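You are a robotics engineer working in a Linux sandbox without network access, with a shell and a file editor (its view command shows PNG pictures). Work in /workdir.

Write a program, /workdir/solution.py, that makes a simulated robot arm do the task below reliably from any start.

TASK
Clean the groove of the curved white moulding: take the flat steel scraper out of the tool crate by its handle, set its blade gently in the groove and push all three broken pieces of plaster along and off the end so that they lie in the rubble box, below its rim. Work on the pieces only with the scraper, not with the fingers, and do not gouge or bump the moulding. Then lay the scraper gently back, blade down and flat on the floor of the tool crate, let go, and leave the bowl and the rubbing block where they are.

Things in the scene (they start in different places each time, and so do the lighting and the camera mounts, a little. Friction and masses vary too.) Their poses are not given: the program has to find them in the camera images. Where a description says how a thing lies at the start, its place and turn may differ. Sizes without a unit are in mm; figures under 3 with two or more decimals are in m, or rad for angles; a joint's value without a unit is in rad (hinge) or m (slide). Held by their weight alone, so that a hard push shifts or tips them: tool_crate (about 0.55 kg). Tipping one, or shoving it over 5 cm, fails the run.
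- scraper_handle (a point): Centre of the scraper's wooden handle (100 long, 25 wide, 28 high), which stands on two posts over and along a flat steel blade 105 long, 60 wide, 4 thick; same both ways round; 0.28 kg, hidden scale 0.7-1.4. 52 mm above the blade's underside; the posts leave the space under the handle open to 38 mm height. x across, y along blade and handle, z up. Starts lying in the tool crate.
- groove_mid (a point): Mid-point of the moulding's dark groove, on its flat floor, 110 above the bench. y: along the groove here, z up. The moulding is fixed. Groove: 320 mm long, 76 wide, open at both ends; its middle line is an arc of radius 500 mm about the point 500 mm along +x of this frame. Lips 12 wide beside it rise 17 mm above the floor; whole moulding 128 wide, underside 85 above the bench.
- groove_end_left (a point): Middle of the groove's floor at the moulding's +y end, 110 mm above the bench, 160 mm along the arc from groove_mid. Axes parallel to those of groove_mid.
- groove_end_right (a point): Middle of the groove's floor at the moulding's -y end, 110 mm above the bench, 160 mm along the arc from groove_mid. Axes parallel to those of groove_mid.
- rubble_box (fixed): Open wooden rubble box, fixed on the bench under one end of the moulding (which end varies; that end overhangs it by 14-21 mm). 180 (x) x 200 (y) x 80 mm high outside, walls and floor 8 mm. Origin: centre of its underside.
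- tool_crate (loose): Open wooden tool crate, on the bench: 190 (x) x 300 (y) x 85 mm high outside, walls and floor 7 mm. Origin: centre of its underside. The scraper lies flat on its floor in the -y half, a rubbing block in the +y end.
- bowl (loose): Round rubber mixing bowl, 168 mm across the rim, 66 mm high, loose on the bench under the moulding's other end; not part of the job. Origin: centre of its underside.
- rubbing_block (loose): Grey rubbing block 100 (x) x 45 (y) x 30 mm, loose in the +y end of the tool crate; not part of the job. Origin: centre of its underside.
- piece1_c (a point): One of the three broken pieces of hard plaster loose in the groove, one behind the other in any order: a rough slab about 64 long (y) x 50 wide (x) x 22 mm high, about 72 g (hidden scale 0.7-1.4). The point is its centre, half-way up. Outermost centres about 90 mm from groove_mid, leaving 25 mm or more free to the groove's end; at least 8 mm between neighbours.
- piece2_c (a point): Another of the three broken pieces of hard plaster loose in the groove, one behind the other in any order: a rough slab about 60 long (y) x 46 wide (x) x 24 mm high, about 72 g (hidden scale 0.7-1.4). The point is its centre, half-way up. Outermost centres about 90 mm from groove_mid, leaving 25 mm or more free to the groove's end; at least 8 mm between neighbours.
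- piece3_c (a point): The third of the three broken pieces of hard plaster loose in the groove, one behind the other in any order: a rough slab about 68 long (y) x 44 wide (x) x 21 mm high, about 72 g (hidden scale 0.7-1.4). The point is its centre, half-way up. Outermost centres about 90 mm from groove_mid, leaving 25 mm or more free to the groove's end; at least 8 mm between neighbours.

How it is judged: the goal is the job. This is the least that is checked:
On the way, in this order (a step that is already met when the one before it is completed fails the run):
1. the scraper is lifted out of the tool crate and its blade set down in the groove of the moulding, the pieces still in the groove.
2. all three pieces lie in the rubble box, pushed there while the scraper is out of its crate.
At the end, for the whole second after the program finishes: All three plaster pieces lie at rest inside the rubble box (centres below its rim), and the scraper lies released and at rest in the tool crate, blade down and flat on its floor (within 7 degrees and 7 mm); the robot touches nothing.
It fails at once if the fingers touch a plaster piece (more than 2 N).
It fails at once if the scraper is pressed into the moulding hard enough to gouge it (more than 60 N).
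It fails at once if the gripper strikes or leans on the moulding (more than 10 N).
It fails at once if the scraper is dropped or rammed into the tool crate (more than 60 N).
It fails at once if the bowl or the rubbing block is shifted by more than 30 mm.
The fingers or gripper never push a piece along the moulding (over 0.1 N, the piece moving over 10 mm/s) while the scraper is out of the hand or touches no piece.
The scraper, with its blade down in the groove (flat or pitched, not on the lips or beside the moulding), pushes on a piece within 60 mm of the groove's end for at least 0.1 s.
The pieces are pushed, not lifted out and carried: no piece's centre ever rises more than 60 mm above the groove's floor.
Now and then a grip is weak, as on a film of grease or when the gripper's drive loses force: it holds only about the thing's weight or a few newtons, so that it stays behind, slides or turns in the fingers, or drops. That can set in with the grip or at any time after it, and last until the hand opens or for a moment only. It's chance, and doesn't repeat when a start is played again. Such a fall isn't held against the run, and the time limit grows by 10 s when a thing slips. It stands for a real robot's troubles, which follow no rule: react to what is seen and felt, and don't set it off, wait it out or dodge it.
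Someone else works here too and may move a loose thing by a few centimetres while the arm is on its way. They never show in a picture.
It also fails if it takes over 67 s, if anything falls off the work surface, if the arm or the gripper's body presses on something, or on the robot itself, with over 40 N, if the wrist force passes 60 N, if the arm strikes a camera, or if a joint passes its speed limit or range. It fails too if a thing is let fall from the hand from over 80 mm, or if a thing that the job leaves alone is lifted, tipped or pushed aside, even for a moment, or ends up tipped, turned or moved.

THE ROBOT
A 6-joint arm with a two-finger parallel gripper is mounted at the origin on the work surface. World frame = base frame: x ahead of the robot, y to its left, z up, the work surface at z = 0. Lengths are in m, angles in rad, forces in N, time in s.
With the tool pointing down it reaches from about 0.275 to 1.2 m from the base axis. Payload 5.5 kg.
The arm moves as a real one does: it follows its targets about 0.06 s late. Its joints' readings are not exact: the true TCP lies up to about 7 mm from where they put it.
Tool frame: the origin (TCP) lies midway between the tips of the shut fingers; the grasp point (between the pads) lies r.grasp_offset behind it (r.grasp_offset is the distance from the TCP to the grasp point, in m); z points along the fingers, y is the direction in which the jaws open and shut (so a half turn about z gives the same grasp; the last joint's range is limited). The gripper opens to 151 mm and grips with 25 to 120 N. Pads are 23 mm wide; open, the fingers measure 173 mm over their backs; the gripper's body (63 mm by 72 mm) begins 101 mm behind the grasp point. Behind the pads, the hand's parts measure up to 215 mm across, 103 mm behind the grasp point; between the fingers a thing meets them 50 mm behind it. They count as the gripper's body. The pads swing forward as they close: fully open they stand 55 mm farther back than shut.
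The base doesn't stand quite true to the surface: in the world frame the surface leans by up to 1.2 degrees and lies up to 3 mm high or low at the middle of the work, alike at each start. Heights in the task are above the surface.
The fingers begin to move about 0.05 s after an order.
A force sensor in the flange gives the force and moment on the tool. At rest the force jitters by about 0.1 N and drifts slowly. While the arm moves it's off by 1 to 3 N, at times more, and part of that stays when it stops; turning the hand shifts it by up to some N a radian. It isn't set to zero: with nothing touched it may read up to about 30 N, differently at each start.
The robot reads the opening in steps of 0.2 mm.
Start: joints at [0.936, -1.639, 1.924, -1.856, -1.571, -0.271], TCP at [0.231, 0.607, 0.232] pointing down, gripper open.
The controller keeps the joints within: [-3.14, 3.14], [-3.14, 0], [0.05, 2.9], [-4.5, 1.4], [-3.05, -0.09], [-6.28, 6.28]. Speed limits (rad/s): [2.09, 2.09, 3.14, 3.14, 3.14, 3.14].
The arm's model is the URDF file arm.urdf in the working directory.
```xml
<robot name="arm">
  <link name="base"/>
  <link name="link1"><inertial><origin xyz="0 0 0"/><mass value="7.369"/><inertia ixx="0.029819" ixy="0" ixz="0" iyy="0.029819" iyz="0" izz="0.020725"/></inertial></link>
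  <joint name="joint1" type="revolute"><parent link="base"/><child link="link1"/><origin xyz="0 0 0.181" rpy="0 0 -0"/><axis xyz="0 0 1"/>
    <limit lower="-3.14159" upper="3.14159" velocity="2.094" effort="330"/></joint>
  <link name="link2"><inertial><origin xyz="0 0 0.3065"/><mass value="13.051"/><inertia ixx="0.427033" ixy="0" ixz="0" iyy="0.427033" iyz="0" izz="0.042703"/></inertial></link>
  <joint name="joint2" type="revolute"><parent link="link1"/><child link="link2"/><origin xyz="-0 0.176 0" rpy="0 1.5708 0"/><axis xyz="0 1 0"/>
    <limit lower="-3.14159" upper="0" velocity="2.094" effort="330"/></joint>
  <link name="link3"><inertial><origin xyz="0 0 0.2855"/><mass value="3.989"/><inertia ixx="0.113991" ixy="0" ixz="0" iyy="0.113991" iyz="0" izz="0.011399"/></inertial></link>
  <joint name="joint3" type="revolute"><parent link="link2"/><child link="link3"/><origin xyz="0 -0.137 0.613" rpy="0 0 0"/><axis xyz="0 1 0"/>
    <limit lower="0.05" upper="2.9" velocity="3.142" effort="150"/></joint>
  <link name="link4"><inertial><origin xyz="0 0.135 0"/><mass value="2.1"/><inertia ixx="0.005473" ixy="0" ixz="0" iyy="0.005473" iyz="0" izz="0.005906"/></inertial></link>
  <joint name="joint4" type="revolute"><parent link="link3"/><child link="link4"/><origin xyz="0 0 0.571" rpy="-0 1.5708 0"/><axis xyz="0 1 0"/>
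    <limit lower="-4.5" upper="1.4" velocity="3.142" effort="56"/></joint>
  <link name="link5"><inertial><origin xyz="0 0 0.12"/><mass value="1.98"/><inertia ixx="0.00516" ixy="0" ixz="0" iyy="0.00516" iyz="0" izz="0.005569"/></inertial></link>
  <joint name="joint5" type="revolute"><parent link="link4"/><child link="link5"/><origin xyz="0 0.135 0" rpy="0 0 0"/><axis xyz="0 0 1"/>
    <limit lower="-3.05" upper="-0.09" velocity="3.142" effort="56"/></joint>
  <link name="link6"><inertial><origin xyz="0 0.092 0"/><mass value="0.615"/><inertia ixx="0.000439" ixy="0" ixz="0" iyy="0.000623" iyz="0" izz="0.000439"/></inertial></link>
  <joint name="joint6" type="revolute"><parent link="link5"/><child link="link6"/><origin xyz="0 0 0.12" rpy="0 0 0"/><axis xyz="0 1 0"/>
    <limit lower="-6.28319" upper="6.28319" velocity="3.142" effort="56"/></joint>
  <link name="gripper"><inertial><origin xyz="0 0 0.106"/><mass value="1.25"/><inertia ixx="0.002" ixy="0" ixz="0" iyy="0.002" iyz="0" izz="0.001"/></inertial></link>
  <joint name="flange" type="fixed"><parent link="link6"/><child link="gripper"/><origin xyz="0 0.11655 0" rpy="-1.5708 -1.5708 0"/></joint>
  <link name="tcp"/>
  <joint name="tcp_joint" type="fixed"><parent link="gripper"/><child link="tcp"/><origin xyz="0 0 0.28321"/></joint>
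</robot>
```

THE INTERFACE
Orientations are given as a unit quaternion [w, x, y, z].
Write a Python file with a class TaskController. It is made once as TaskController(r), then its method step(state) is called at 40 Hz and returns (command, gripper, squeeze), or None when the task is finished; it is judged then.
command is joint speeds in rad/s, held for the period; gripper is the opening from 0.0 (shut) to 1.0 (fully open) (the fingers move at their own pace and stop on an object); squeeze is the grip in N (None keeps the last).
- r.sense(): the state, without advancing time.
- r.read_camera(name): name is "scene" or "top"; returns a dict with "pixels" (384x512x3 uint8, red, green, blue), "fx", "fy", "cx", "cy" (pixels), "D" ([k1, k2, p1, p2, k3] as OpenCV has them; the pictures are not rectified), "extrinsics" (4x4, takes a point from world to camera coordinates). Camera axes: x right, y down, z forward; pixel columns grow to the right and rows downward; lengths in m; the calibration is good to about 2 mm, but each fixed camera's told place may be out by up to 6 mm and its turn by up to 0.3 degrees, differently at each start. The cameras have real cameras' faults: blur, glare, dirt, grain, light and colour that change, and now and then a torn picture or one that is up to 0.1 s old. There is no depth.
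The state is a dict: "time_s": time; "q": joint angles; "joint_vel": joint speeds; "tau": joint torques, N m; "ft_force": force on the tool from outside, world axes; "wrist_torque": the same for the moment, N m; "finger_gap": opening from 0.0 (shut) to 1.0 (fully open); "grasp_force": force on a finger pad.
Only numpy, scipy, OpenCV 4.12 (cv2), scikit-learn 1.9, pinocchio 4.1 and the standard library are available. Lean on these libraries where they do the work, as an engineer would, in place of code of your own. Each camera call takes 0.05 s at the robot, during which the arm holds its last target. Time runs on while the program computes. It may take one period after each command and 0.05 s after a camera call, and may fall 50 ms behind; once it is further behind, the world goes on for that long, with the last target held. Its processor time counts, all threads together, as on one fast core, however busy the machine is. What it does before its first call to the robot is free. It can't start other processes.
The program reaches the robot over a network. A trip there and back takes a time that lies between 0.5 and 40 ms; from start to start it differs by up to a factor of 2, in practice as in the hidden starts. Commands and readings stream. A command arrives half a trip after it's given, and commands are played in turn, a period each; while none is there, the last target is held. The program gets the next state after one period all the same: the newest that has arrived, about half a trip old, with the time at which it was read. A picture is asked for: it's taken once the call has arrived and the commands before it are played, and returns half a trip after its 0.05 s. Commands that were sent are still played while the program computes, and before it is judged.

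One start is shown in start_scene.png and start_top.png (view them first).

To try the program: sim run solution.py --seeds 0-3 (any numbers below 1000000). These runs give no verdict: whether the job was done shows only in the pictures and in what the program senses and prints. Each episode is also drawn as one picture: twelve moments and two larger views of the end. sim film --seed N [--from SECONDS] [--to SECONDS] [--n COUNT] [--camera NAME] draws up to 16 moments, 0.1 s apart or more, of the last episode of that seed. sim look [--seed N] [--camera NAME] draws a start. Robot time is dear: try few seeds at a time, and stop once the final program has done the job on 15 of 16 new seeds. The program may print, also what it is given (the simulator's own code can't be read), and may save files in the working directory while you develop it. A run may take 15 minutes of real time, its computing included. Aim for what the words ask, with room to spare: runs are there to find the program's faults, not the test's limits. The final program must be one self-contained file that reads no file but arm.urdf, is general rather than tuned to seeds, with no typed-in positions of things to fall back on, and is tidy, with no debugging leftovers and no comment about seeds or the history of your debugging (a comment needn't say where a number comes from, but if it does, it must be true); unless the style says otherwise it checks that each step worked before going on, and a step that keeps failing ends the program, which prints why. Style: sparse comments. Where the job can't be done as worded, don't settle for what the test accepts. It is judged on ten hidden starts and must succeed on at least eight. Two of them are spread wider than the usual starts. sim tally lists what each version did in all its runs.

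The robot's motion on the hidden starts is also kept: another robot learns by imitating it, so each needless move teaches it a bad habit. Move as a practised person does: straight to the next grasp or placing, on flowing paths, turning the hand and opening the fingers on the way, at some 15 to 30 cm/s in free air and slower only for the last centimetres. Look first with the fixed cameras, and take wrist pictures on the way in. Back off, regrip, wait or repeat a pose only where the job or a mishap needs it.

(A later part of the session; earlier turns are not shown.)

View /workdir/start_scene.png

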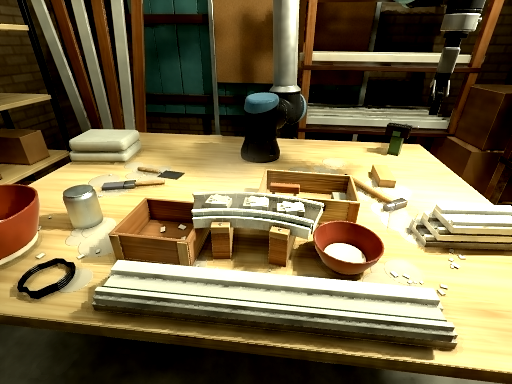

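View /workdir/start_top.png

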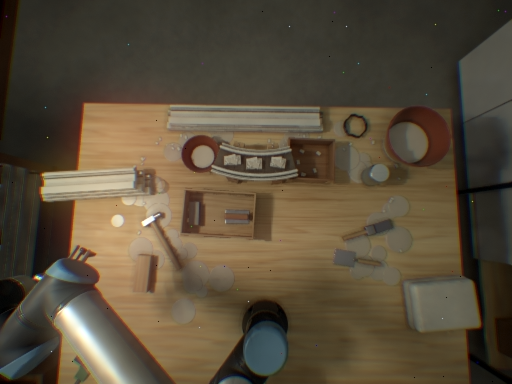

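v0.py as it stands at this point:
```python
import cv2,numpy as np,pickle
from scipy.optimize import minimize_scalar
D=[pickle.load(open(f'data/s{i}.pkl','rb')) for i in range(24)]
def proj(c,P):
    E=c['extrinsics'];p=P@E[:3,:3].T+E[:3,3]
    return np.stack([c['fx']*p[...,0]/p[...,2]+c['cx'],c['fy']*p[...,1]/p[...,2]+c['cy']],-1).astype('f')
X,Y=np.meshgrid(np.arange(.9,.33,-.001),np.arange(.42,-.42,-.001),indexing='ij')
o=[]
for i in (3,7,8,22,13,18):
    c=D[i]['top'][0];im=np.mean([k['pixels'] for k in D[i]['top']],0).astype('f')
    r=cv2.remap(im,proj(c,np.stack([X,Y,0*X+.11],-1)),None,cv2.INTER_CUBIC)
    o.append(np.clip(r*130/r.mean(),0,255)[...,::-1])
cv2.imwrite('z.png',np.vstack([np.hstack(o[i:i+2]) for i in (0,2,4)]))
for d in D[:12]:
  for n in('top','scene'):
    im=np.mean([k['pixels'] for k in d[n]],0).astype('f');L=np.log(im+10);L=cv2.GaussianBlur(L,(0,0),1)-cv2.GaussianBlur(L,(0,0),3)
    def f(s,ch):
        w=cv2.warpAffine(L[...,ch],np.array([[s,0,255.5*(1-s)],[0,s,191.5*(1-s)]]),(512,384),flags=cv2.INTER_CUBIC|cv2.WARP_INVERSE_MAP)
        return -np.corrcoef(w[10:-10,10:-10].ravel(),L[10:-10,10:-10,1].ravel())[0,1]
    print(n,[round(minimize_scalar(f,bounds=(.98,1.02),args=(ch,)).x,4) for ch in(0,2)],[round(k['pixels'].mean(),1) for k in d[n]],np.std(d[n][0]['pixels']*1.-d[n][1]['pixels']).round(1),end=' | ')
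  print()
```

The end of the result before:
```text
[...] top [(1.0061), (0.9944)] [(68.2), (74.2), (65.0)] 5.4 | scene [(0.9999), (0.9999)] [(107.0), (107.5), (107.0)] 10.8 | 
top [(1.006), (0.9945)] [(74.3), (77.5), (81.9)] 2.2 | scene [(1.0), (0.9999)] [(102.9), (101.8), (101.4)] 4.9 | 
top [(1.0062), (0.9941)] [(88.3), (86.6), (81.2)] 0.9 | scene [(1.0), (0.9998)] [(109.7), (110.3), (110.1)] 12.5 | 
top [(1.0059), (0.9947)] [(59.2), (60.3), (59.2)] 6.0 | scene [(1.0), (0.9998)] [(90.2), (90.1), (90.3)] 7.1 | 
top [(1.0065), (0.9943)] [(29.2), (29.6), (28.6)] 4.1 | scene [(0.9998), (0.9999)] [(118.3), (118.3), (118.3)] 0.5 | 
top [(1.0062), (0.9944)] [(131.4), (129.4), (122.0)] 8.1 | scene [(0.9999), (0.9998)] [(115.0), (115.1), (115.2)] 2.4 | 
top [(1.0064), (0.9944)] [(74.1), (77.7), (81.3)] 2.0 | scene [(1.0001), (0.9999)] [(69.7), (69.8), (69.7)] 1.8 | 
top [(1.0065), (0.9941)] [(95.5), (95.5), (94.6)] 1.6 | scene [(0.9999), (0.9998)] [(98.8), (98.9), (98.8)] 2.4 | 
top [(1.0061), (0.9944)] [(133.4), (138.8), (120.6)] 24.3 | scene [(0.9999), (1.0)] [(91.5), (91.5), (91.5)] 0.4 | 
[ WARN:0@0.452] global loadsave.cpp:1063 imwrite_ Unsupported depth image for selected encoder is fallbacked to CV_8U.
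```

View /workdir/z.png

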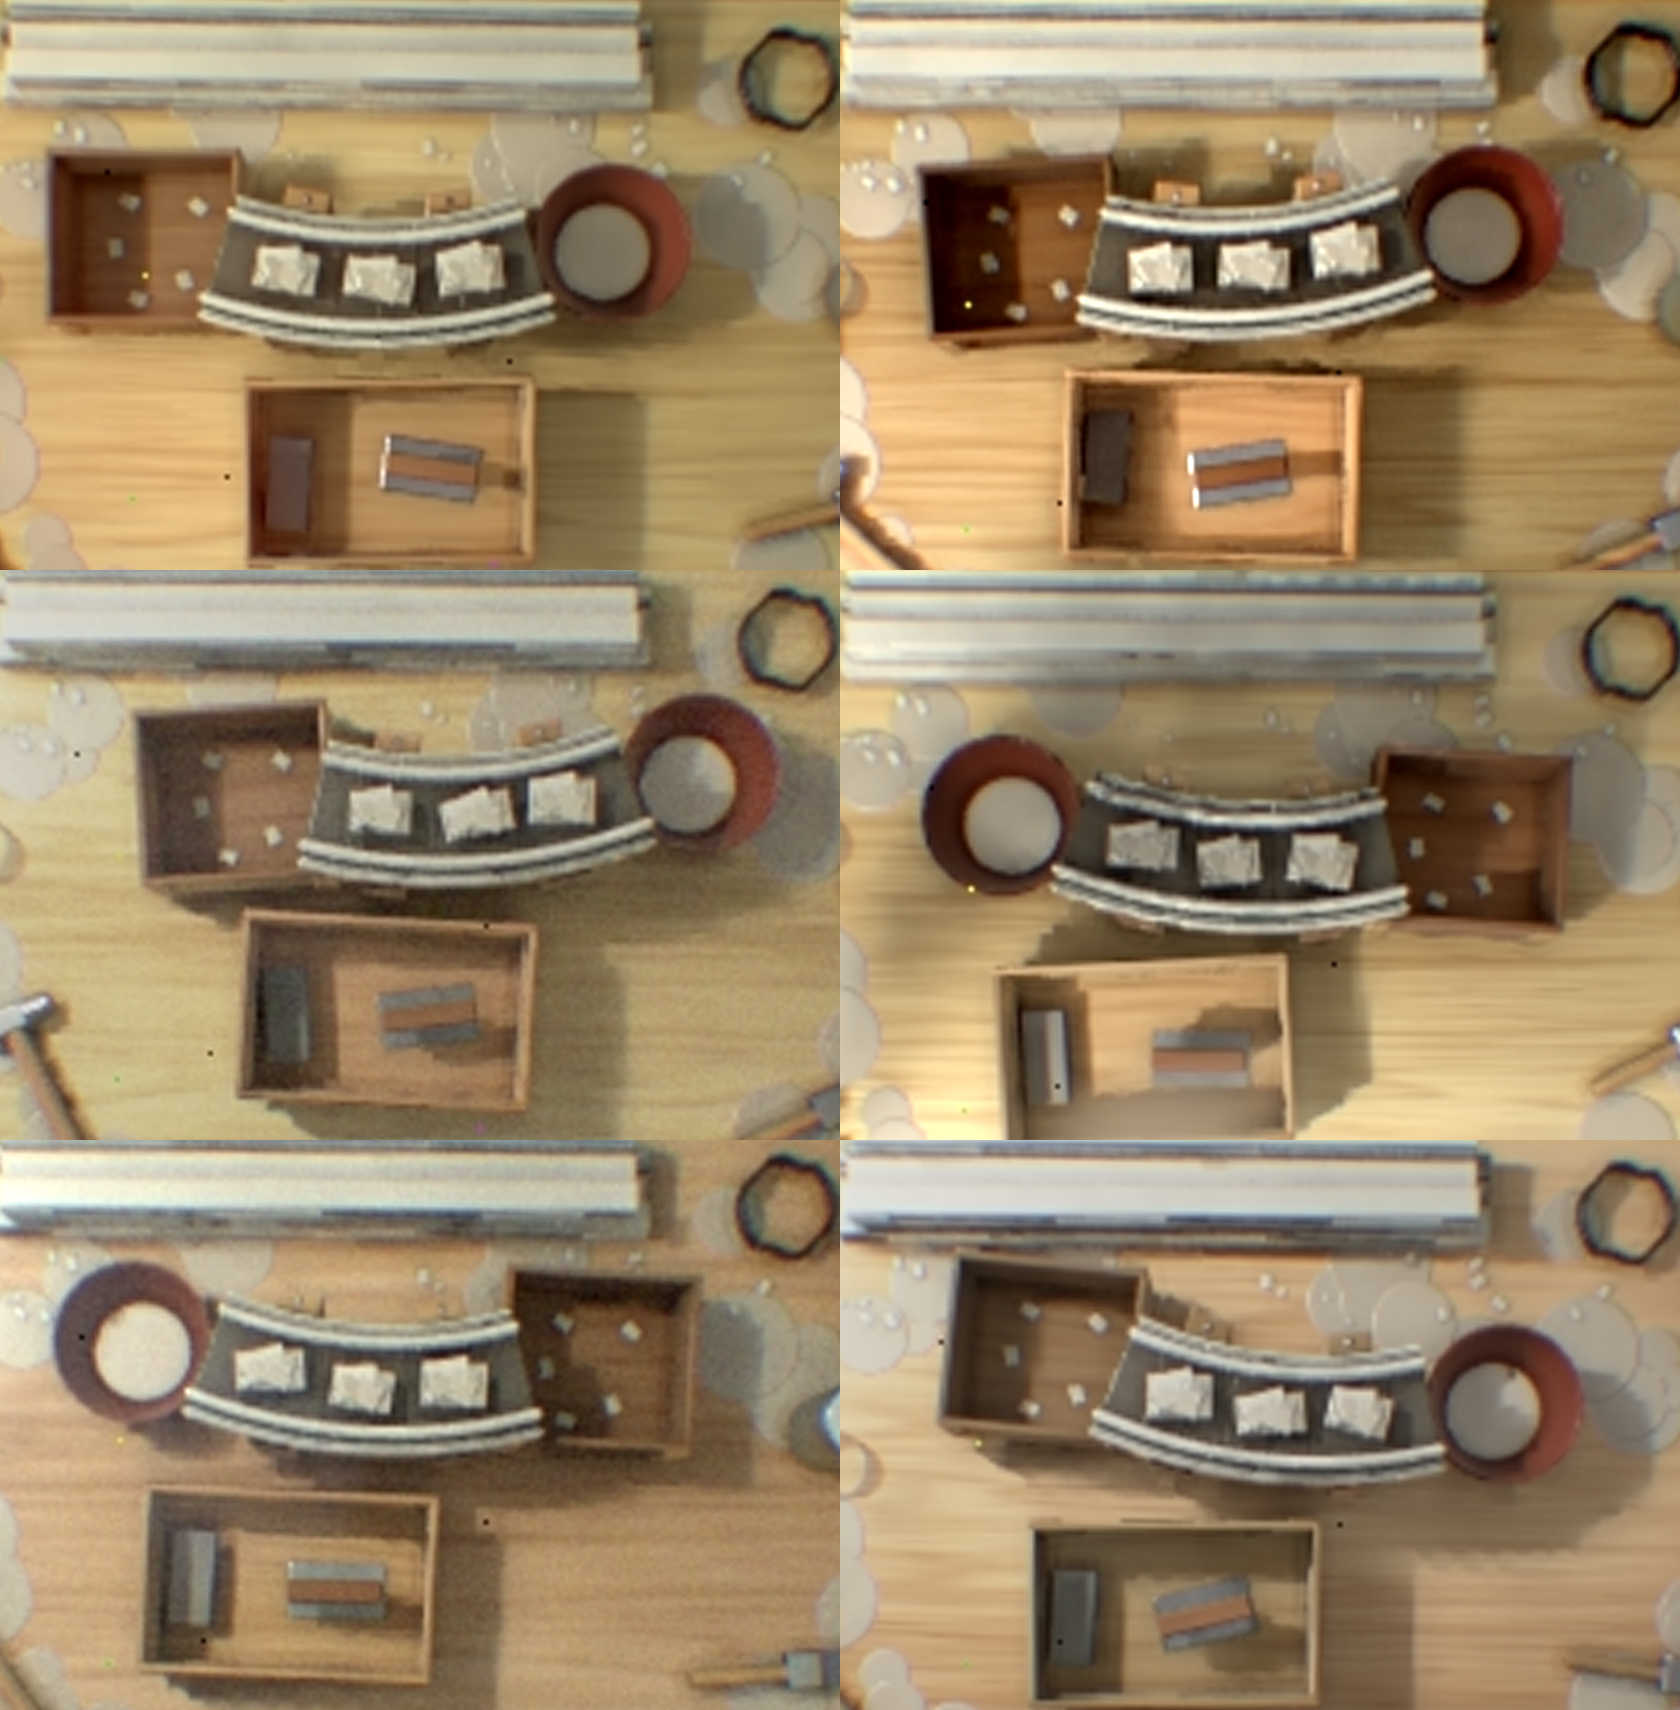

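```bash
cd /workdir; cat > vis.py <<'E'
import cv2
import numpy as np
from scipy.optimize import minimize

ARC_R, ARC_HALF = 0.5, 0.16
GROOVE_Z, LIP_Z, LIP_OFFSET = 0.110, 0.127, 0.044
CRATE_HALF, CRATE_RIM, CRATE_FLOOR = np.array([0.095, 0.150]), 0.085, 0.007
BLADE_HALF, HANDLE_Z, HANDLE_WIDTH = 0.0525, 0.052, 0.025
CELL = 0.003
GRID = np.stack(np.meshgrid(np.arange(0.22, 1.02, CELL), np.arange(-0.55, 0.55, CELL), indexing="ij"), -1)
TOP_FRINGE = (1.006, 1.0, 0.994)


def rot_z(a):
    c, s = np.cos(a), np.sin(a)
    return np.array([[c, -s, 0], [s, c, 0], [0, 0, 1.0]])


def place(pose, points):
    """Points of a frame at pose (x, y, z, yaw), in the world."""
    return np.asarray(points) @ rot_z(pose[3]).T + pose[:3]


def arc(s, across=0.0, z=0.0):
    """Point of the moulding's frame at arc length s, `across` towards the arc's centre."""
    s, across, z = np.broadcast_arrays(s, across, z)
    r = ARC_R - across
    return np.stack([ARC_R - r * np.cos(s / ARC_R), r * np.sin(s / ARC_R), z], -1)


def cuboid(half, z):
    return np.array([[i, j, k] for i in (-1, 1) for j in (-1, 1) for k in (-1, 1)]) * half + [0, 0, z]


BLADE = cuboid([0.030, BLADE_HALF, 0.002], 0.002)
HANDLE = cuboid([HANDLE_WIDTH / 2, 0.050, 0.014], HANDLE_Z)


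class Picture:
    def __init__(self, shots, fringe=(1, 1, 1)):
        shot = shots[0]
        self.focal = np.array([shot["fx"], shot["fy"]])
        self.centre = np.array([shot["cx"], shot["cy"]])
        self.R, self.t = shot["extrinsics"][:3, :3], shot["extrinsics"][:3, 3]
        self.eye = -self.R.T @ self.t
        rgb = np.median([s["pixels"].astype(np.float32) * np.float32(100 / s["pixels"].mean()) for s in shots], 0)
        h, w = rgb.shape[:2]
        zoom = [cv2.getRotationMatrix2D((w / 2 - 0.5, h / 2 - 0.5), 0, 1 / k) for k in fringe]
        self.rgb = cv2.merge([cv2.warpAffine(c, m, (w, h), borderMode=cv2.BORDER_REPLICATE) for c, m in zip(cv2.split(rgb), zoom)])
        self.log = cv2.log(cv2.GaussianBlur(self.rgb, (0, 0), 0.5) + 8)
        self.light = self.log[..., 1].copy()
        self.white = self.log[..., 2].copy()
        self.warmth = self.log[..., 0] - self.log[..., 2]

    def project(self, points):
        p = points @ self.R.T + self.t
        return (self.focal * p[..., :2] / p[..., 2:] + self.centre).astype(np.float32)

    def sample(self, image, points):
        uv = self.project(points)
        out = cv2.remap(image, uv.reshape(len(uv), -1, 2), None, cv2.INTER_CUBIC, borderMode=cv2.BORDER_REPLICATE)
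        return out.reshape(uv.shape[:-1] + image.shape[2:])

    def plan(self, image, z):
        return self.sample(image, np.dstack([GRID, np.full(GRID.shape[:2], z)]))


def mean_at(plan, points, yaw):
    """For every cell of a plan view, the mean over `points` turned by yaw about that cell."""
    cells = np.rint((points.reshape(-1, 3) @ rot_z(yaw).T)[:, :2] / CELL).astype(int)
    reach = np.abs(cells).max(0)
    kernel = np.zeros(2 * reach + 1, np.float32)
    np.add.at(kernel, tuple((cells + reach).T), 1 / len(cells))
    return cv2.filter2D(plan, -1, kernel, borderType=cv2.BORDER_REPLICATE)


def search(score_map, yaws, z):
    best = (-np.inf, None)
    for yaw in yaws:
        _, score, _, (j, i) = cv2.minMaxLoc(score_map(yaw))
        if score > best[0]:
            best = (score, np.array([*GRID[i, j], z, yaw]))
    return best


def refine(score, pose, steps):
    steps = np.diag(steps)[np.nonzero(steps)]
    n = len(steps)
    fit = minimize(lambda v: -score(pose + v @ steps), np.zeros(n), method="Nelder-Mead",
                   options=dict(initial_simplex=np.vstack([np.zeros(n), np.eye(n)]), xatol=0.05, fatol=1, maxfev=120))
    return -fit.fun, pose + fit.x @ steps


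def find_moulding(pic):
    s = np.linspace(-0.155, 0.155, 48)[:, None]
    rise = LIP_Z - GROOVE_Z
    plan = pic.plan(pic.white, LIP_Z)

    def score_map(yaw):
        return np.minimum.reduce([mean_at(plan, arc(half, side * LIP_OFFSET), yaw) - mean_at(plan, arc(half, side * 0.030), yaw)
                           for side in (-1, 1) for half in np.split(s, 2)])
    c, pose = search(score_map, np.arange(-0.54, 0.55, 0.06), GROOVE_Z)
    lips = arc(s, [-LIP_OFFSET, LIP_OFFSET], rise)
    beside = arc(s, [-0.054, -0.034, 0.034, 0.054], rise)
    d = np.array([[0.002], [0.004], [0.006]])
    ends = [arc(np.vstack([ARC_HALF + k * d, -ARC_HALF - k * d]), [-LIP_OFFSET, LIP_OFFSET], rise) for k in (-1, 1)]
    blue = np.exp(pic.white)

    def score(p):
        a, b, c, d = (pic.sample(blue, place(p, pts)).mean() for pts in (lips, beside, *ends))
        return a - b + 0.4 * (c - d)
    slid = [np.r_[place(pose, arc(k)), pose[3] - k / ARC_R] for k in np.arange(-0.024, 0.025, 0.012)]
    sc, pose = max((refine(score, p, [0.002, 0.003, 0, 0.015]) for p in slid), key=lambda f: f[0])
    return c, sc, pose


def find_crate(pic):
    plan = pic.plan(pic.light, CRATE_RIM)
    gx, gy = cv2.Sobel(plan, -1, 0, 1) / 8, cv2.Sobel(plan, -1, 1, 0) / 8
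    t = np.linspace(-1, 1, 60)
    walls = [[np.array([[k * (CRATE_HALF[0] - d), u * CRATE_HALF[1], 0] for u in t for d in (0, 0.007)]) for k in (-1, 1)],
             [np.array([[u * CRATE_HALF[0], k * (CRATE_HALF[1] - d), 0] for u in t for d in (0, 0.007)]) for k in (-1, 1)]]

    def score_map(yaw):
        c, s = np.float32([np.cos(yaw), np.sin(yaw)])
        edge = np.abs(c * gx + s * gy) - np.abs(c * gy - s * gx)
        return np.prod([np.maximum(mean_at(np.clip(k * edge / 0.06, 0, 1), w, yaw), 0) for k, pair in zip((1, -1), walls) for w in pair], 0)
    sc, pose = search(score_map, np.arange(-0.36, 0.37, 0.03), CRATE_FLOOR)
    return sc ** 0.25, pose


def coverage(pic, solid, corner, size):
    hull = cv2.convexHull((pic.project(solid) - corner + 0.5) * 4 - 0.5)
    mask = np.zeros((size * 4, size * 4), np.uint8)
    cv2.fillConvexPoly(mask, np.rint(hull * 16).astype(np.int32), 255, cv2.LINE_8, 4)
    return mask


def fit_scraper(pic, pose):
    size = 40
    corner = np.rint(pic.project(pose[:3]) - size / 2)
    patch = cv2.getRectSubPix(pic.warmth, (size, size), tuple(map(float, corner + (size - 1) / 2)))
    soft = lambda m: cv2.GaussianBlur(cv2.resize(m, (size, size), interpolation=cv2.INTER_AREA) / np.float32(255), (0, 0), 0.9)
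    near = soft(coverage(pic, place(pose, BLADE * [1.6, 1.35, 1]), corner, size)) > 0.5
    y = patch[near] - patch[near].mean()

    def score(p):
        blade, handle = (coverage(pic, place(p, solid), corner, size) for solid in (BLADE, HANDLE))
        A = np.stack([soft(blade & ~handle)[near], soft(handle)[near]], 1)
        A -= A.mean(0)
        b = A.T @ y
        return b @ np.linalg.solve(A.T @ A + 1e-6 * np.eye(2), b) / (y @ y)
    return refine(score, pose, [0.003, 0.003, 0, 0.06])


def find_scraper(pic, z=CRATE_FLOOR):
    plan = pic.plan(pic.warmth, z)
    strip = lambda xs, ys: np.array([[x, y, 0] for x in xs for y in ys])
    ys = np.linspace(-0.048, 0.048, 33)

    def score_map(yaw):
        steel = [mean_at(plan, strip([k * 0.021, k * 0.024], ys), yaw) for k in (-1, 1)]
        wood = [mean_at(plan, strip([x - 0.002, x + 0.002], ys), yaw) for x in (-0.039, 0, 0.039)]
        return np.minimum.reduce(wood) - np.maximum(*steel)
    c, pose = search(score_map, np.arange(-0.75, 0.76, 0.125), z)
    return (c, *fit_scraper(pic, pose))
E
cat > t1.py <<'E'
from vis import *
import pickle,time
cv2.setNumThreads(1)
np.set_printoptions(precision=4,suppress=True,linewidth=200)
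o=[];un=[];us=[];M=[]
for i in range(24):
    d=pickle.load(open(f'data/s{i}.pkl','rb'))
    t=[time.time()];p=Picture(d['top'],TOP_FRINGE);t+=[time.time()]
    c,sc,m=find_moulding(p);t+=[time.time()];cc,cr=find_crate(p);t+=[time.time()];c2,s2,s=find_scraper(p);t+=[time.time()]
    print(i,'%.2f %.0f'%(c,sc),m,'%.2f'%cc,cr,'%.2f %.2f'%(c2,s2),s,np.diff(t).round(2),(np.std([fit_scraper(Picture([k],TOP_FRINGE),s+[.002,.002,0,.03])[1] for k in d['top']],0)*1e3).round(1))
    im=cv2.resize(np.clip(p.rgb[...,::-1],0,255).astype('u1'),None,fx=2,fy=2,interpolation=cv2.INTER_CUBIC)
    L=lambda P,c=(0,255,0):cv2.polylines(im,[np.rint((p.project(P)*2+.5)*16).astype('i4')],True,c,1,cv2.LINE_AA,4)
    ss=np.linspace(-.16,.16,20);L(place(m,np.vstack([arc(ss,.044,.017),arc(-ss,-.044,.017)])),(0,0,255))
    L(place(s,BLADE[[0,2,6,4]]));L(place(cr,cuboid([.095,.15,0],.078)[[0,2,6,4]]))
    o.append(im[220:540,290:750])
    A,S=np.meshgrid(np.arange(.15,-.15,-.001),np.arange(.4,-.4,-.001),indexing='ij')
    un.append(p.sample(p.rgb,place(m,arc(S,A,.017))));M.append(m)
    q=Picture(d['scene']);us.append(q.sample(q.rgb,place(m,arc(S,A,.017))))
cv2.imwrite('z.png',np.vstack([np.hstack(o[i:i+4]) for i in range(0,24,4)]))
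u=np.mean(un,0);v=np.mean(us,0);print(np.c_[A[:,0]*1e3,u[:,260:540,2].mean(1),v[:,260:540,2].mean(1)][80:222:2].round().T)
for w in(u,v):
  for r in (100,112,188,200): w[r,::8]=(255,0,0)
  for r in (240,560): w[::8,r]=(255,0,0)
cv2.imwrite('z2.png',cv2.resize(np.clip(np.vstack([u,v]),0,255).astype('u1')[...,::-1],None,fx=2,fy=2));np.save('data/M.npy',M)
E
python3 t1.py
```

View /workdir/z.png

View /workdir/z2.png

```text
0 0.57 91 [ 0.6269  0.0446  0.11   -0.1105] 0.84 [0.43  0.005 0.007 0.   ] 0.37 0.86 [ 0.4335 -0.0481  0.007   0.1437] [0.03 0.62 0.3  0.26] [0.1 0.2 0.  3.5]
1 1.34 150 [0.6203 0.0653 0.11   0.1078] 0.79 [ 0.415 -0.004  0.007  0.06 ] 0.50 0.91 [ 0.4215 -0.07    0.007   0.2197] [0.03 0.61 0.32 0.27] [0.  0.  0.  1.6]
2 1.13 116 [ 0.6167 -0.0133  0.11    0.0385] 0.83 [ 0.43  -0.025  0.007  0.03 ] 0.46 0.78 [ 0.4288 -0.0811  0.007   0.1396] [0.02 0.56 0.31 0.26] [0.1 0.5 0.  2.1]
3 1.00 119 [ 0.6167  0.0432  0.11   -0.0005] 0.77 [0.43  0.032 0.007 0.   ] 0.40 0.89 [ 0.4322 -0.008   0.007  -0.1517] [0.02 0.55 0.3  0.25] [0.1 0.3 0.  5.5]
4 0.85 110 [ 0.6327 -0.0473  0.11   -0.0554] 0.88 [ 0.427 -0.028  0.007  0.06 ] 0.30 0.81 [ 0.4231 -0.0901  0.007   0.2598] [0.02 0.58 0.33 0.27] [0.  0.8 0.  2.4]
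5 0.89 109 [ 0.6326 -0.0036  0.11   -0.0607] 0.84 [ 0.418  0.062  0.007 -0.06 ] 0.37 0.93 [ 0.421  -0.0071  0.007  -0.1044] [0.03 0.58 0.33 0.28] [0.  0.1 0.  0.3]
6 1.02 113 [ 0.6281 -0.1155  0.11   -0.0248] 0.82 [ 0.424 -0.091  0.007  0.03 ] 0.38 0.88 [ 0.429  -0.1381  0.007   0.0689] [0.02 0.58 0.32 0.27] [0.2 0.5 0.  1.5]
7 1.22 174 [0.6268 0.0096 0.11   0.0676] 0.85 [ 0.433  0.047  0.007 -0.03 ] 0.50 0.85 [0.4278 0.0218 0.007  0.1441] [0.02 0.57 0.31 0.26] [0.  0.4 0.  4.2]
8 0.81 88 [ 0.6509 -0.0501  0.11    0.056 ] 0.78 [ 0.454  0.035  0.007 -0.06 ] 0.35 0.93 [ 0.4558 -0.0074  0.007   0.1208] [0.02 0.59 0.32 0.27] [0.  0.3 0.  1.7]
9 0.93 114 [ 0.6329  0.0087  0.11   -0.0664] 0.85 [0.436 0.095 0.007 0.   ] 0.28 0.79 [ 0.4316  0.0402  0.007  -0.1636] [0.03 0.57 0.31 0.26] [0.  0.1 0.  1.6]
10 0.83 109 [ 0.6217  0.0372  0.11   -0.0868] 0.83 [0.424 0.11  0.007 0.   ] 0.37 0.91 [0.419  0.0543 0.007  0.078 ] [0.03 0.55 0.3  0.26] [0.  0.1 0.  0.6]
11 0.68 72 [ 0.5981 -0.1092  0.11   -0.115 ] 0.80 [ 0.421  0.083  0.007 -0.03 ] 0.32 0.95 [0.4178 0.0265 0.007  0.1816] [0.02 0.57 0.31 0.26] [0.  0.1 0.  1.7]
12 1.12 112 [ 0.6084 -0.03    0.11   -0.079 ] 0.81 [ 0.412 -0.061  0.007  0.03 ] 0.33 0.90 [ 0.4182 -0.0958  0.007  -0.1887] [0.02 0.56 0.3  0.25] [0.  0.3 0.  6.4]
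13 0.83 105 [ 0.6514  0.0514  0.11   -0.0523] 0.83 [ 0.457  0.134  0.007 -0.03 ] 0.38 0.87 [ 0.4503  0.0924  0.007  -0.0219] [0.02 0.57 0.31 0.26] [0.2 0.5 0.  5.6]
14 0.91 127 [ 0.6471 -0.0133  0.11    0.0813] 0.82 [ 0.415  0.086  0.007 -0.06 ] 0.35 0.92 [0.423  0.0543 0.007  0.0954] [0.02 0.57 0.32 0.26] [0.  0.2 0.  2.9]
15 1.06 110 [ 0.6079 -0.0611  0.11   -0.0342] 0.89 [0.421 0.041 0.007 0.   ] 0.43 0.90 [0.4154 0.0098 0.007  0.1837] [0.03 0.58 0.3  0.26] [0.1 0.4 0.  4.6]
16 0.93 111 [ 0.6284  0.0212  0.11   -0.1075] 0.84 [0.424 0.029 0.007 0.03 ] 0.39 0.89 [ 0.4257 -0.005   0.007  -0.1253] [0.02 0.57 0.31 0.26] [0.  0.1 0.  0.7]
17 1.08 124 [ 0.6073 -0.0939  0.11   -0.126 ] 0.75 [ 0.421  0.05   0.007 -0.03 ] 0.36 0.95 [ 0.4112  0.0255  0.007  -0.1924] [0.02 0.55 0.29 0.24] [0.  0.1 0.  2.6]
18 0.87 102 [ 0.6241 -0.0084  0.11   -0.1034] 0.80 [0.43  0.086 0.007 0.   ] 0.37 0.92 [0.4244 0.0587 0.007  0.2178] [0.02 0.53 0.3  0.25] [0.1 0.  0.  2.1]
19 1.05 112 [ 0.6249  0.044   0.11   -0.0993] 0.83 [0.43  0.071 0.007 0.   ] 0.28 0.76 [0.4307 0.0091 0.007  0.2112] [0.02 0.53 0.31 0.26] [0.1 0.2 0.  1.9]
20 1.00 109 [ 0.6188 -0.0713  0.11   -0.0453] 0.87 [0.421 0.062 0.007 0.   ] 0.32 0.87 [0.4357 0.0346 0.007  0.299 ] [0.02 0.54 0.3  0.25] [0.1 0.1 0.  7.1]
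21 0.88 106 [ 0.6291  0.0429  0.11   -0.0227] 0.86 [ 0.421  0.131  0.007 -0.03 ] 0.40 0.83 [ 0.4228  0.0753  0.007  -0.1649] [0.02 0.55 0.3  0.25] [0.  0.  0.  0.5]
22 1.10 100 [ 0.6032  0.0246  0.11   -0.0495] 0.80 [0.421 0.116 0.007 0.06 ] 0.18 0.81 [ 0.4101  0.0656  0.007  -0.0016] [0.02 0.56 0.3  0.25] [0.  0.  0.  4.5]
23 0.87 108 [ 0.6436 -0.0134  0.11   -0.1034] 0.77 [ 0.454 -0.046  0.007  0.03 ] 0.39 0.87 [ 0.4554 -0.068   0.007   0.2431] [0.03 0.55 0.29 0.24] [0. 0. 0. 1.]
[[ 70.  68.  66.  64.  62.  60.  58.  56.  54.  52.  50.  48.  46.  44.  42.  40.  38.  36.  34.  32.  30.  28.  26.  24.  22.  20.  18.  16.  14.  12.  10.   8.   6.   4.   2.  -0.  -2.  -4.  -6.
   -8. -10. -12. -14. -16. -18. -20. -22. -24. -26. -28. -30. -32. -34. -36. -38. -40. -42. -44. -46. -48. -50. -52. -54. -56. -58. -60. -62. -64. -66. -68. -70.]
 [ 86.  86.  90. 100. 116. 129. 132. 125. 118. 119. 133. 155. 173. 178. 169. 149. 123.  94.  71.  57.  54.  58.  69.  83.  98. 110. 119. 126. 129. 131. 131. 130. 129. 128. 127. 127. 126. 126. 126.
  125. 124. 121. 116. 109. 100.  88.  77.  67.  59.  53.  50.  48.  52.  70. 104. 145. 176. 188. 180. 158. 126.  95.  84.  97. 119. 139. 150. 145. 124.  97.  75.]
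 [133. 124. 113. 104. 104. 110. 121. 133. 144. 154. 160. 164. 168. 173. 178. 177. 167. 155. 144. 135. 125. 117. 111. 110. 115. 123. 131. 138. 145. 151. 158. 163. 166. 168. 169. 171. 172. 173. 172.
  172. 171. 171. 169. 168. 166. 163. 161. 160. 161. 161. 163. 165. 166. 167. 167. 167. 169. 169. 166. 160. 151. 141. 131. 120. 109.  98.  90.  85.  83.  83.  83.]]
```

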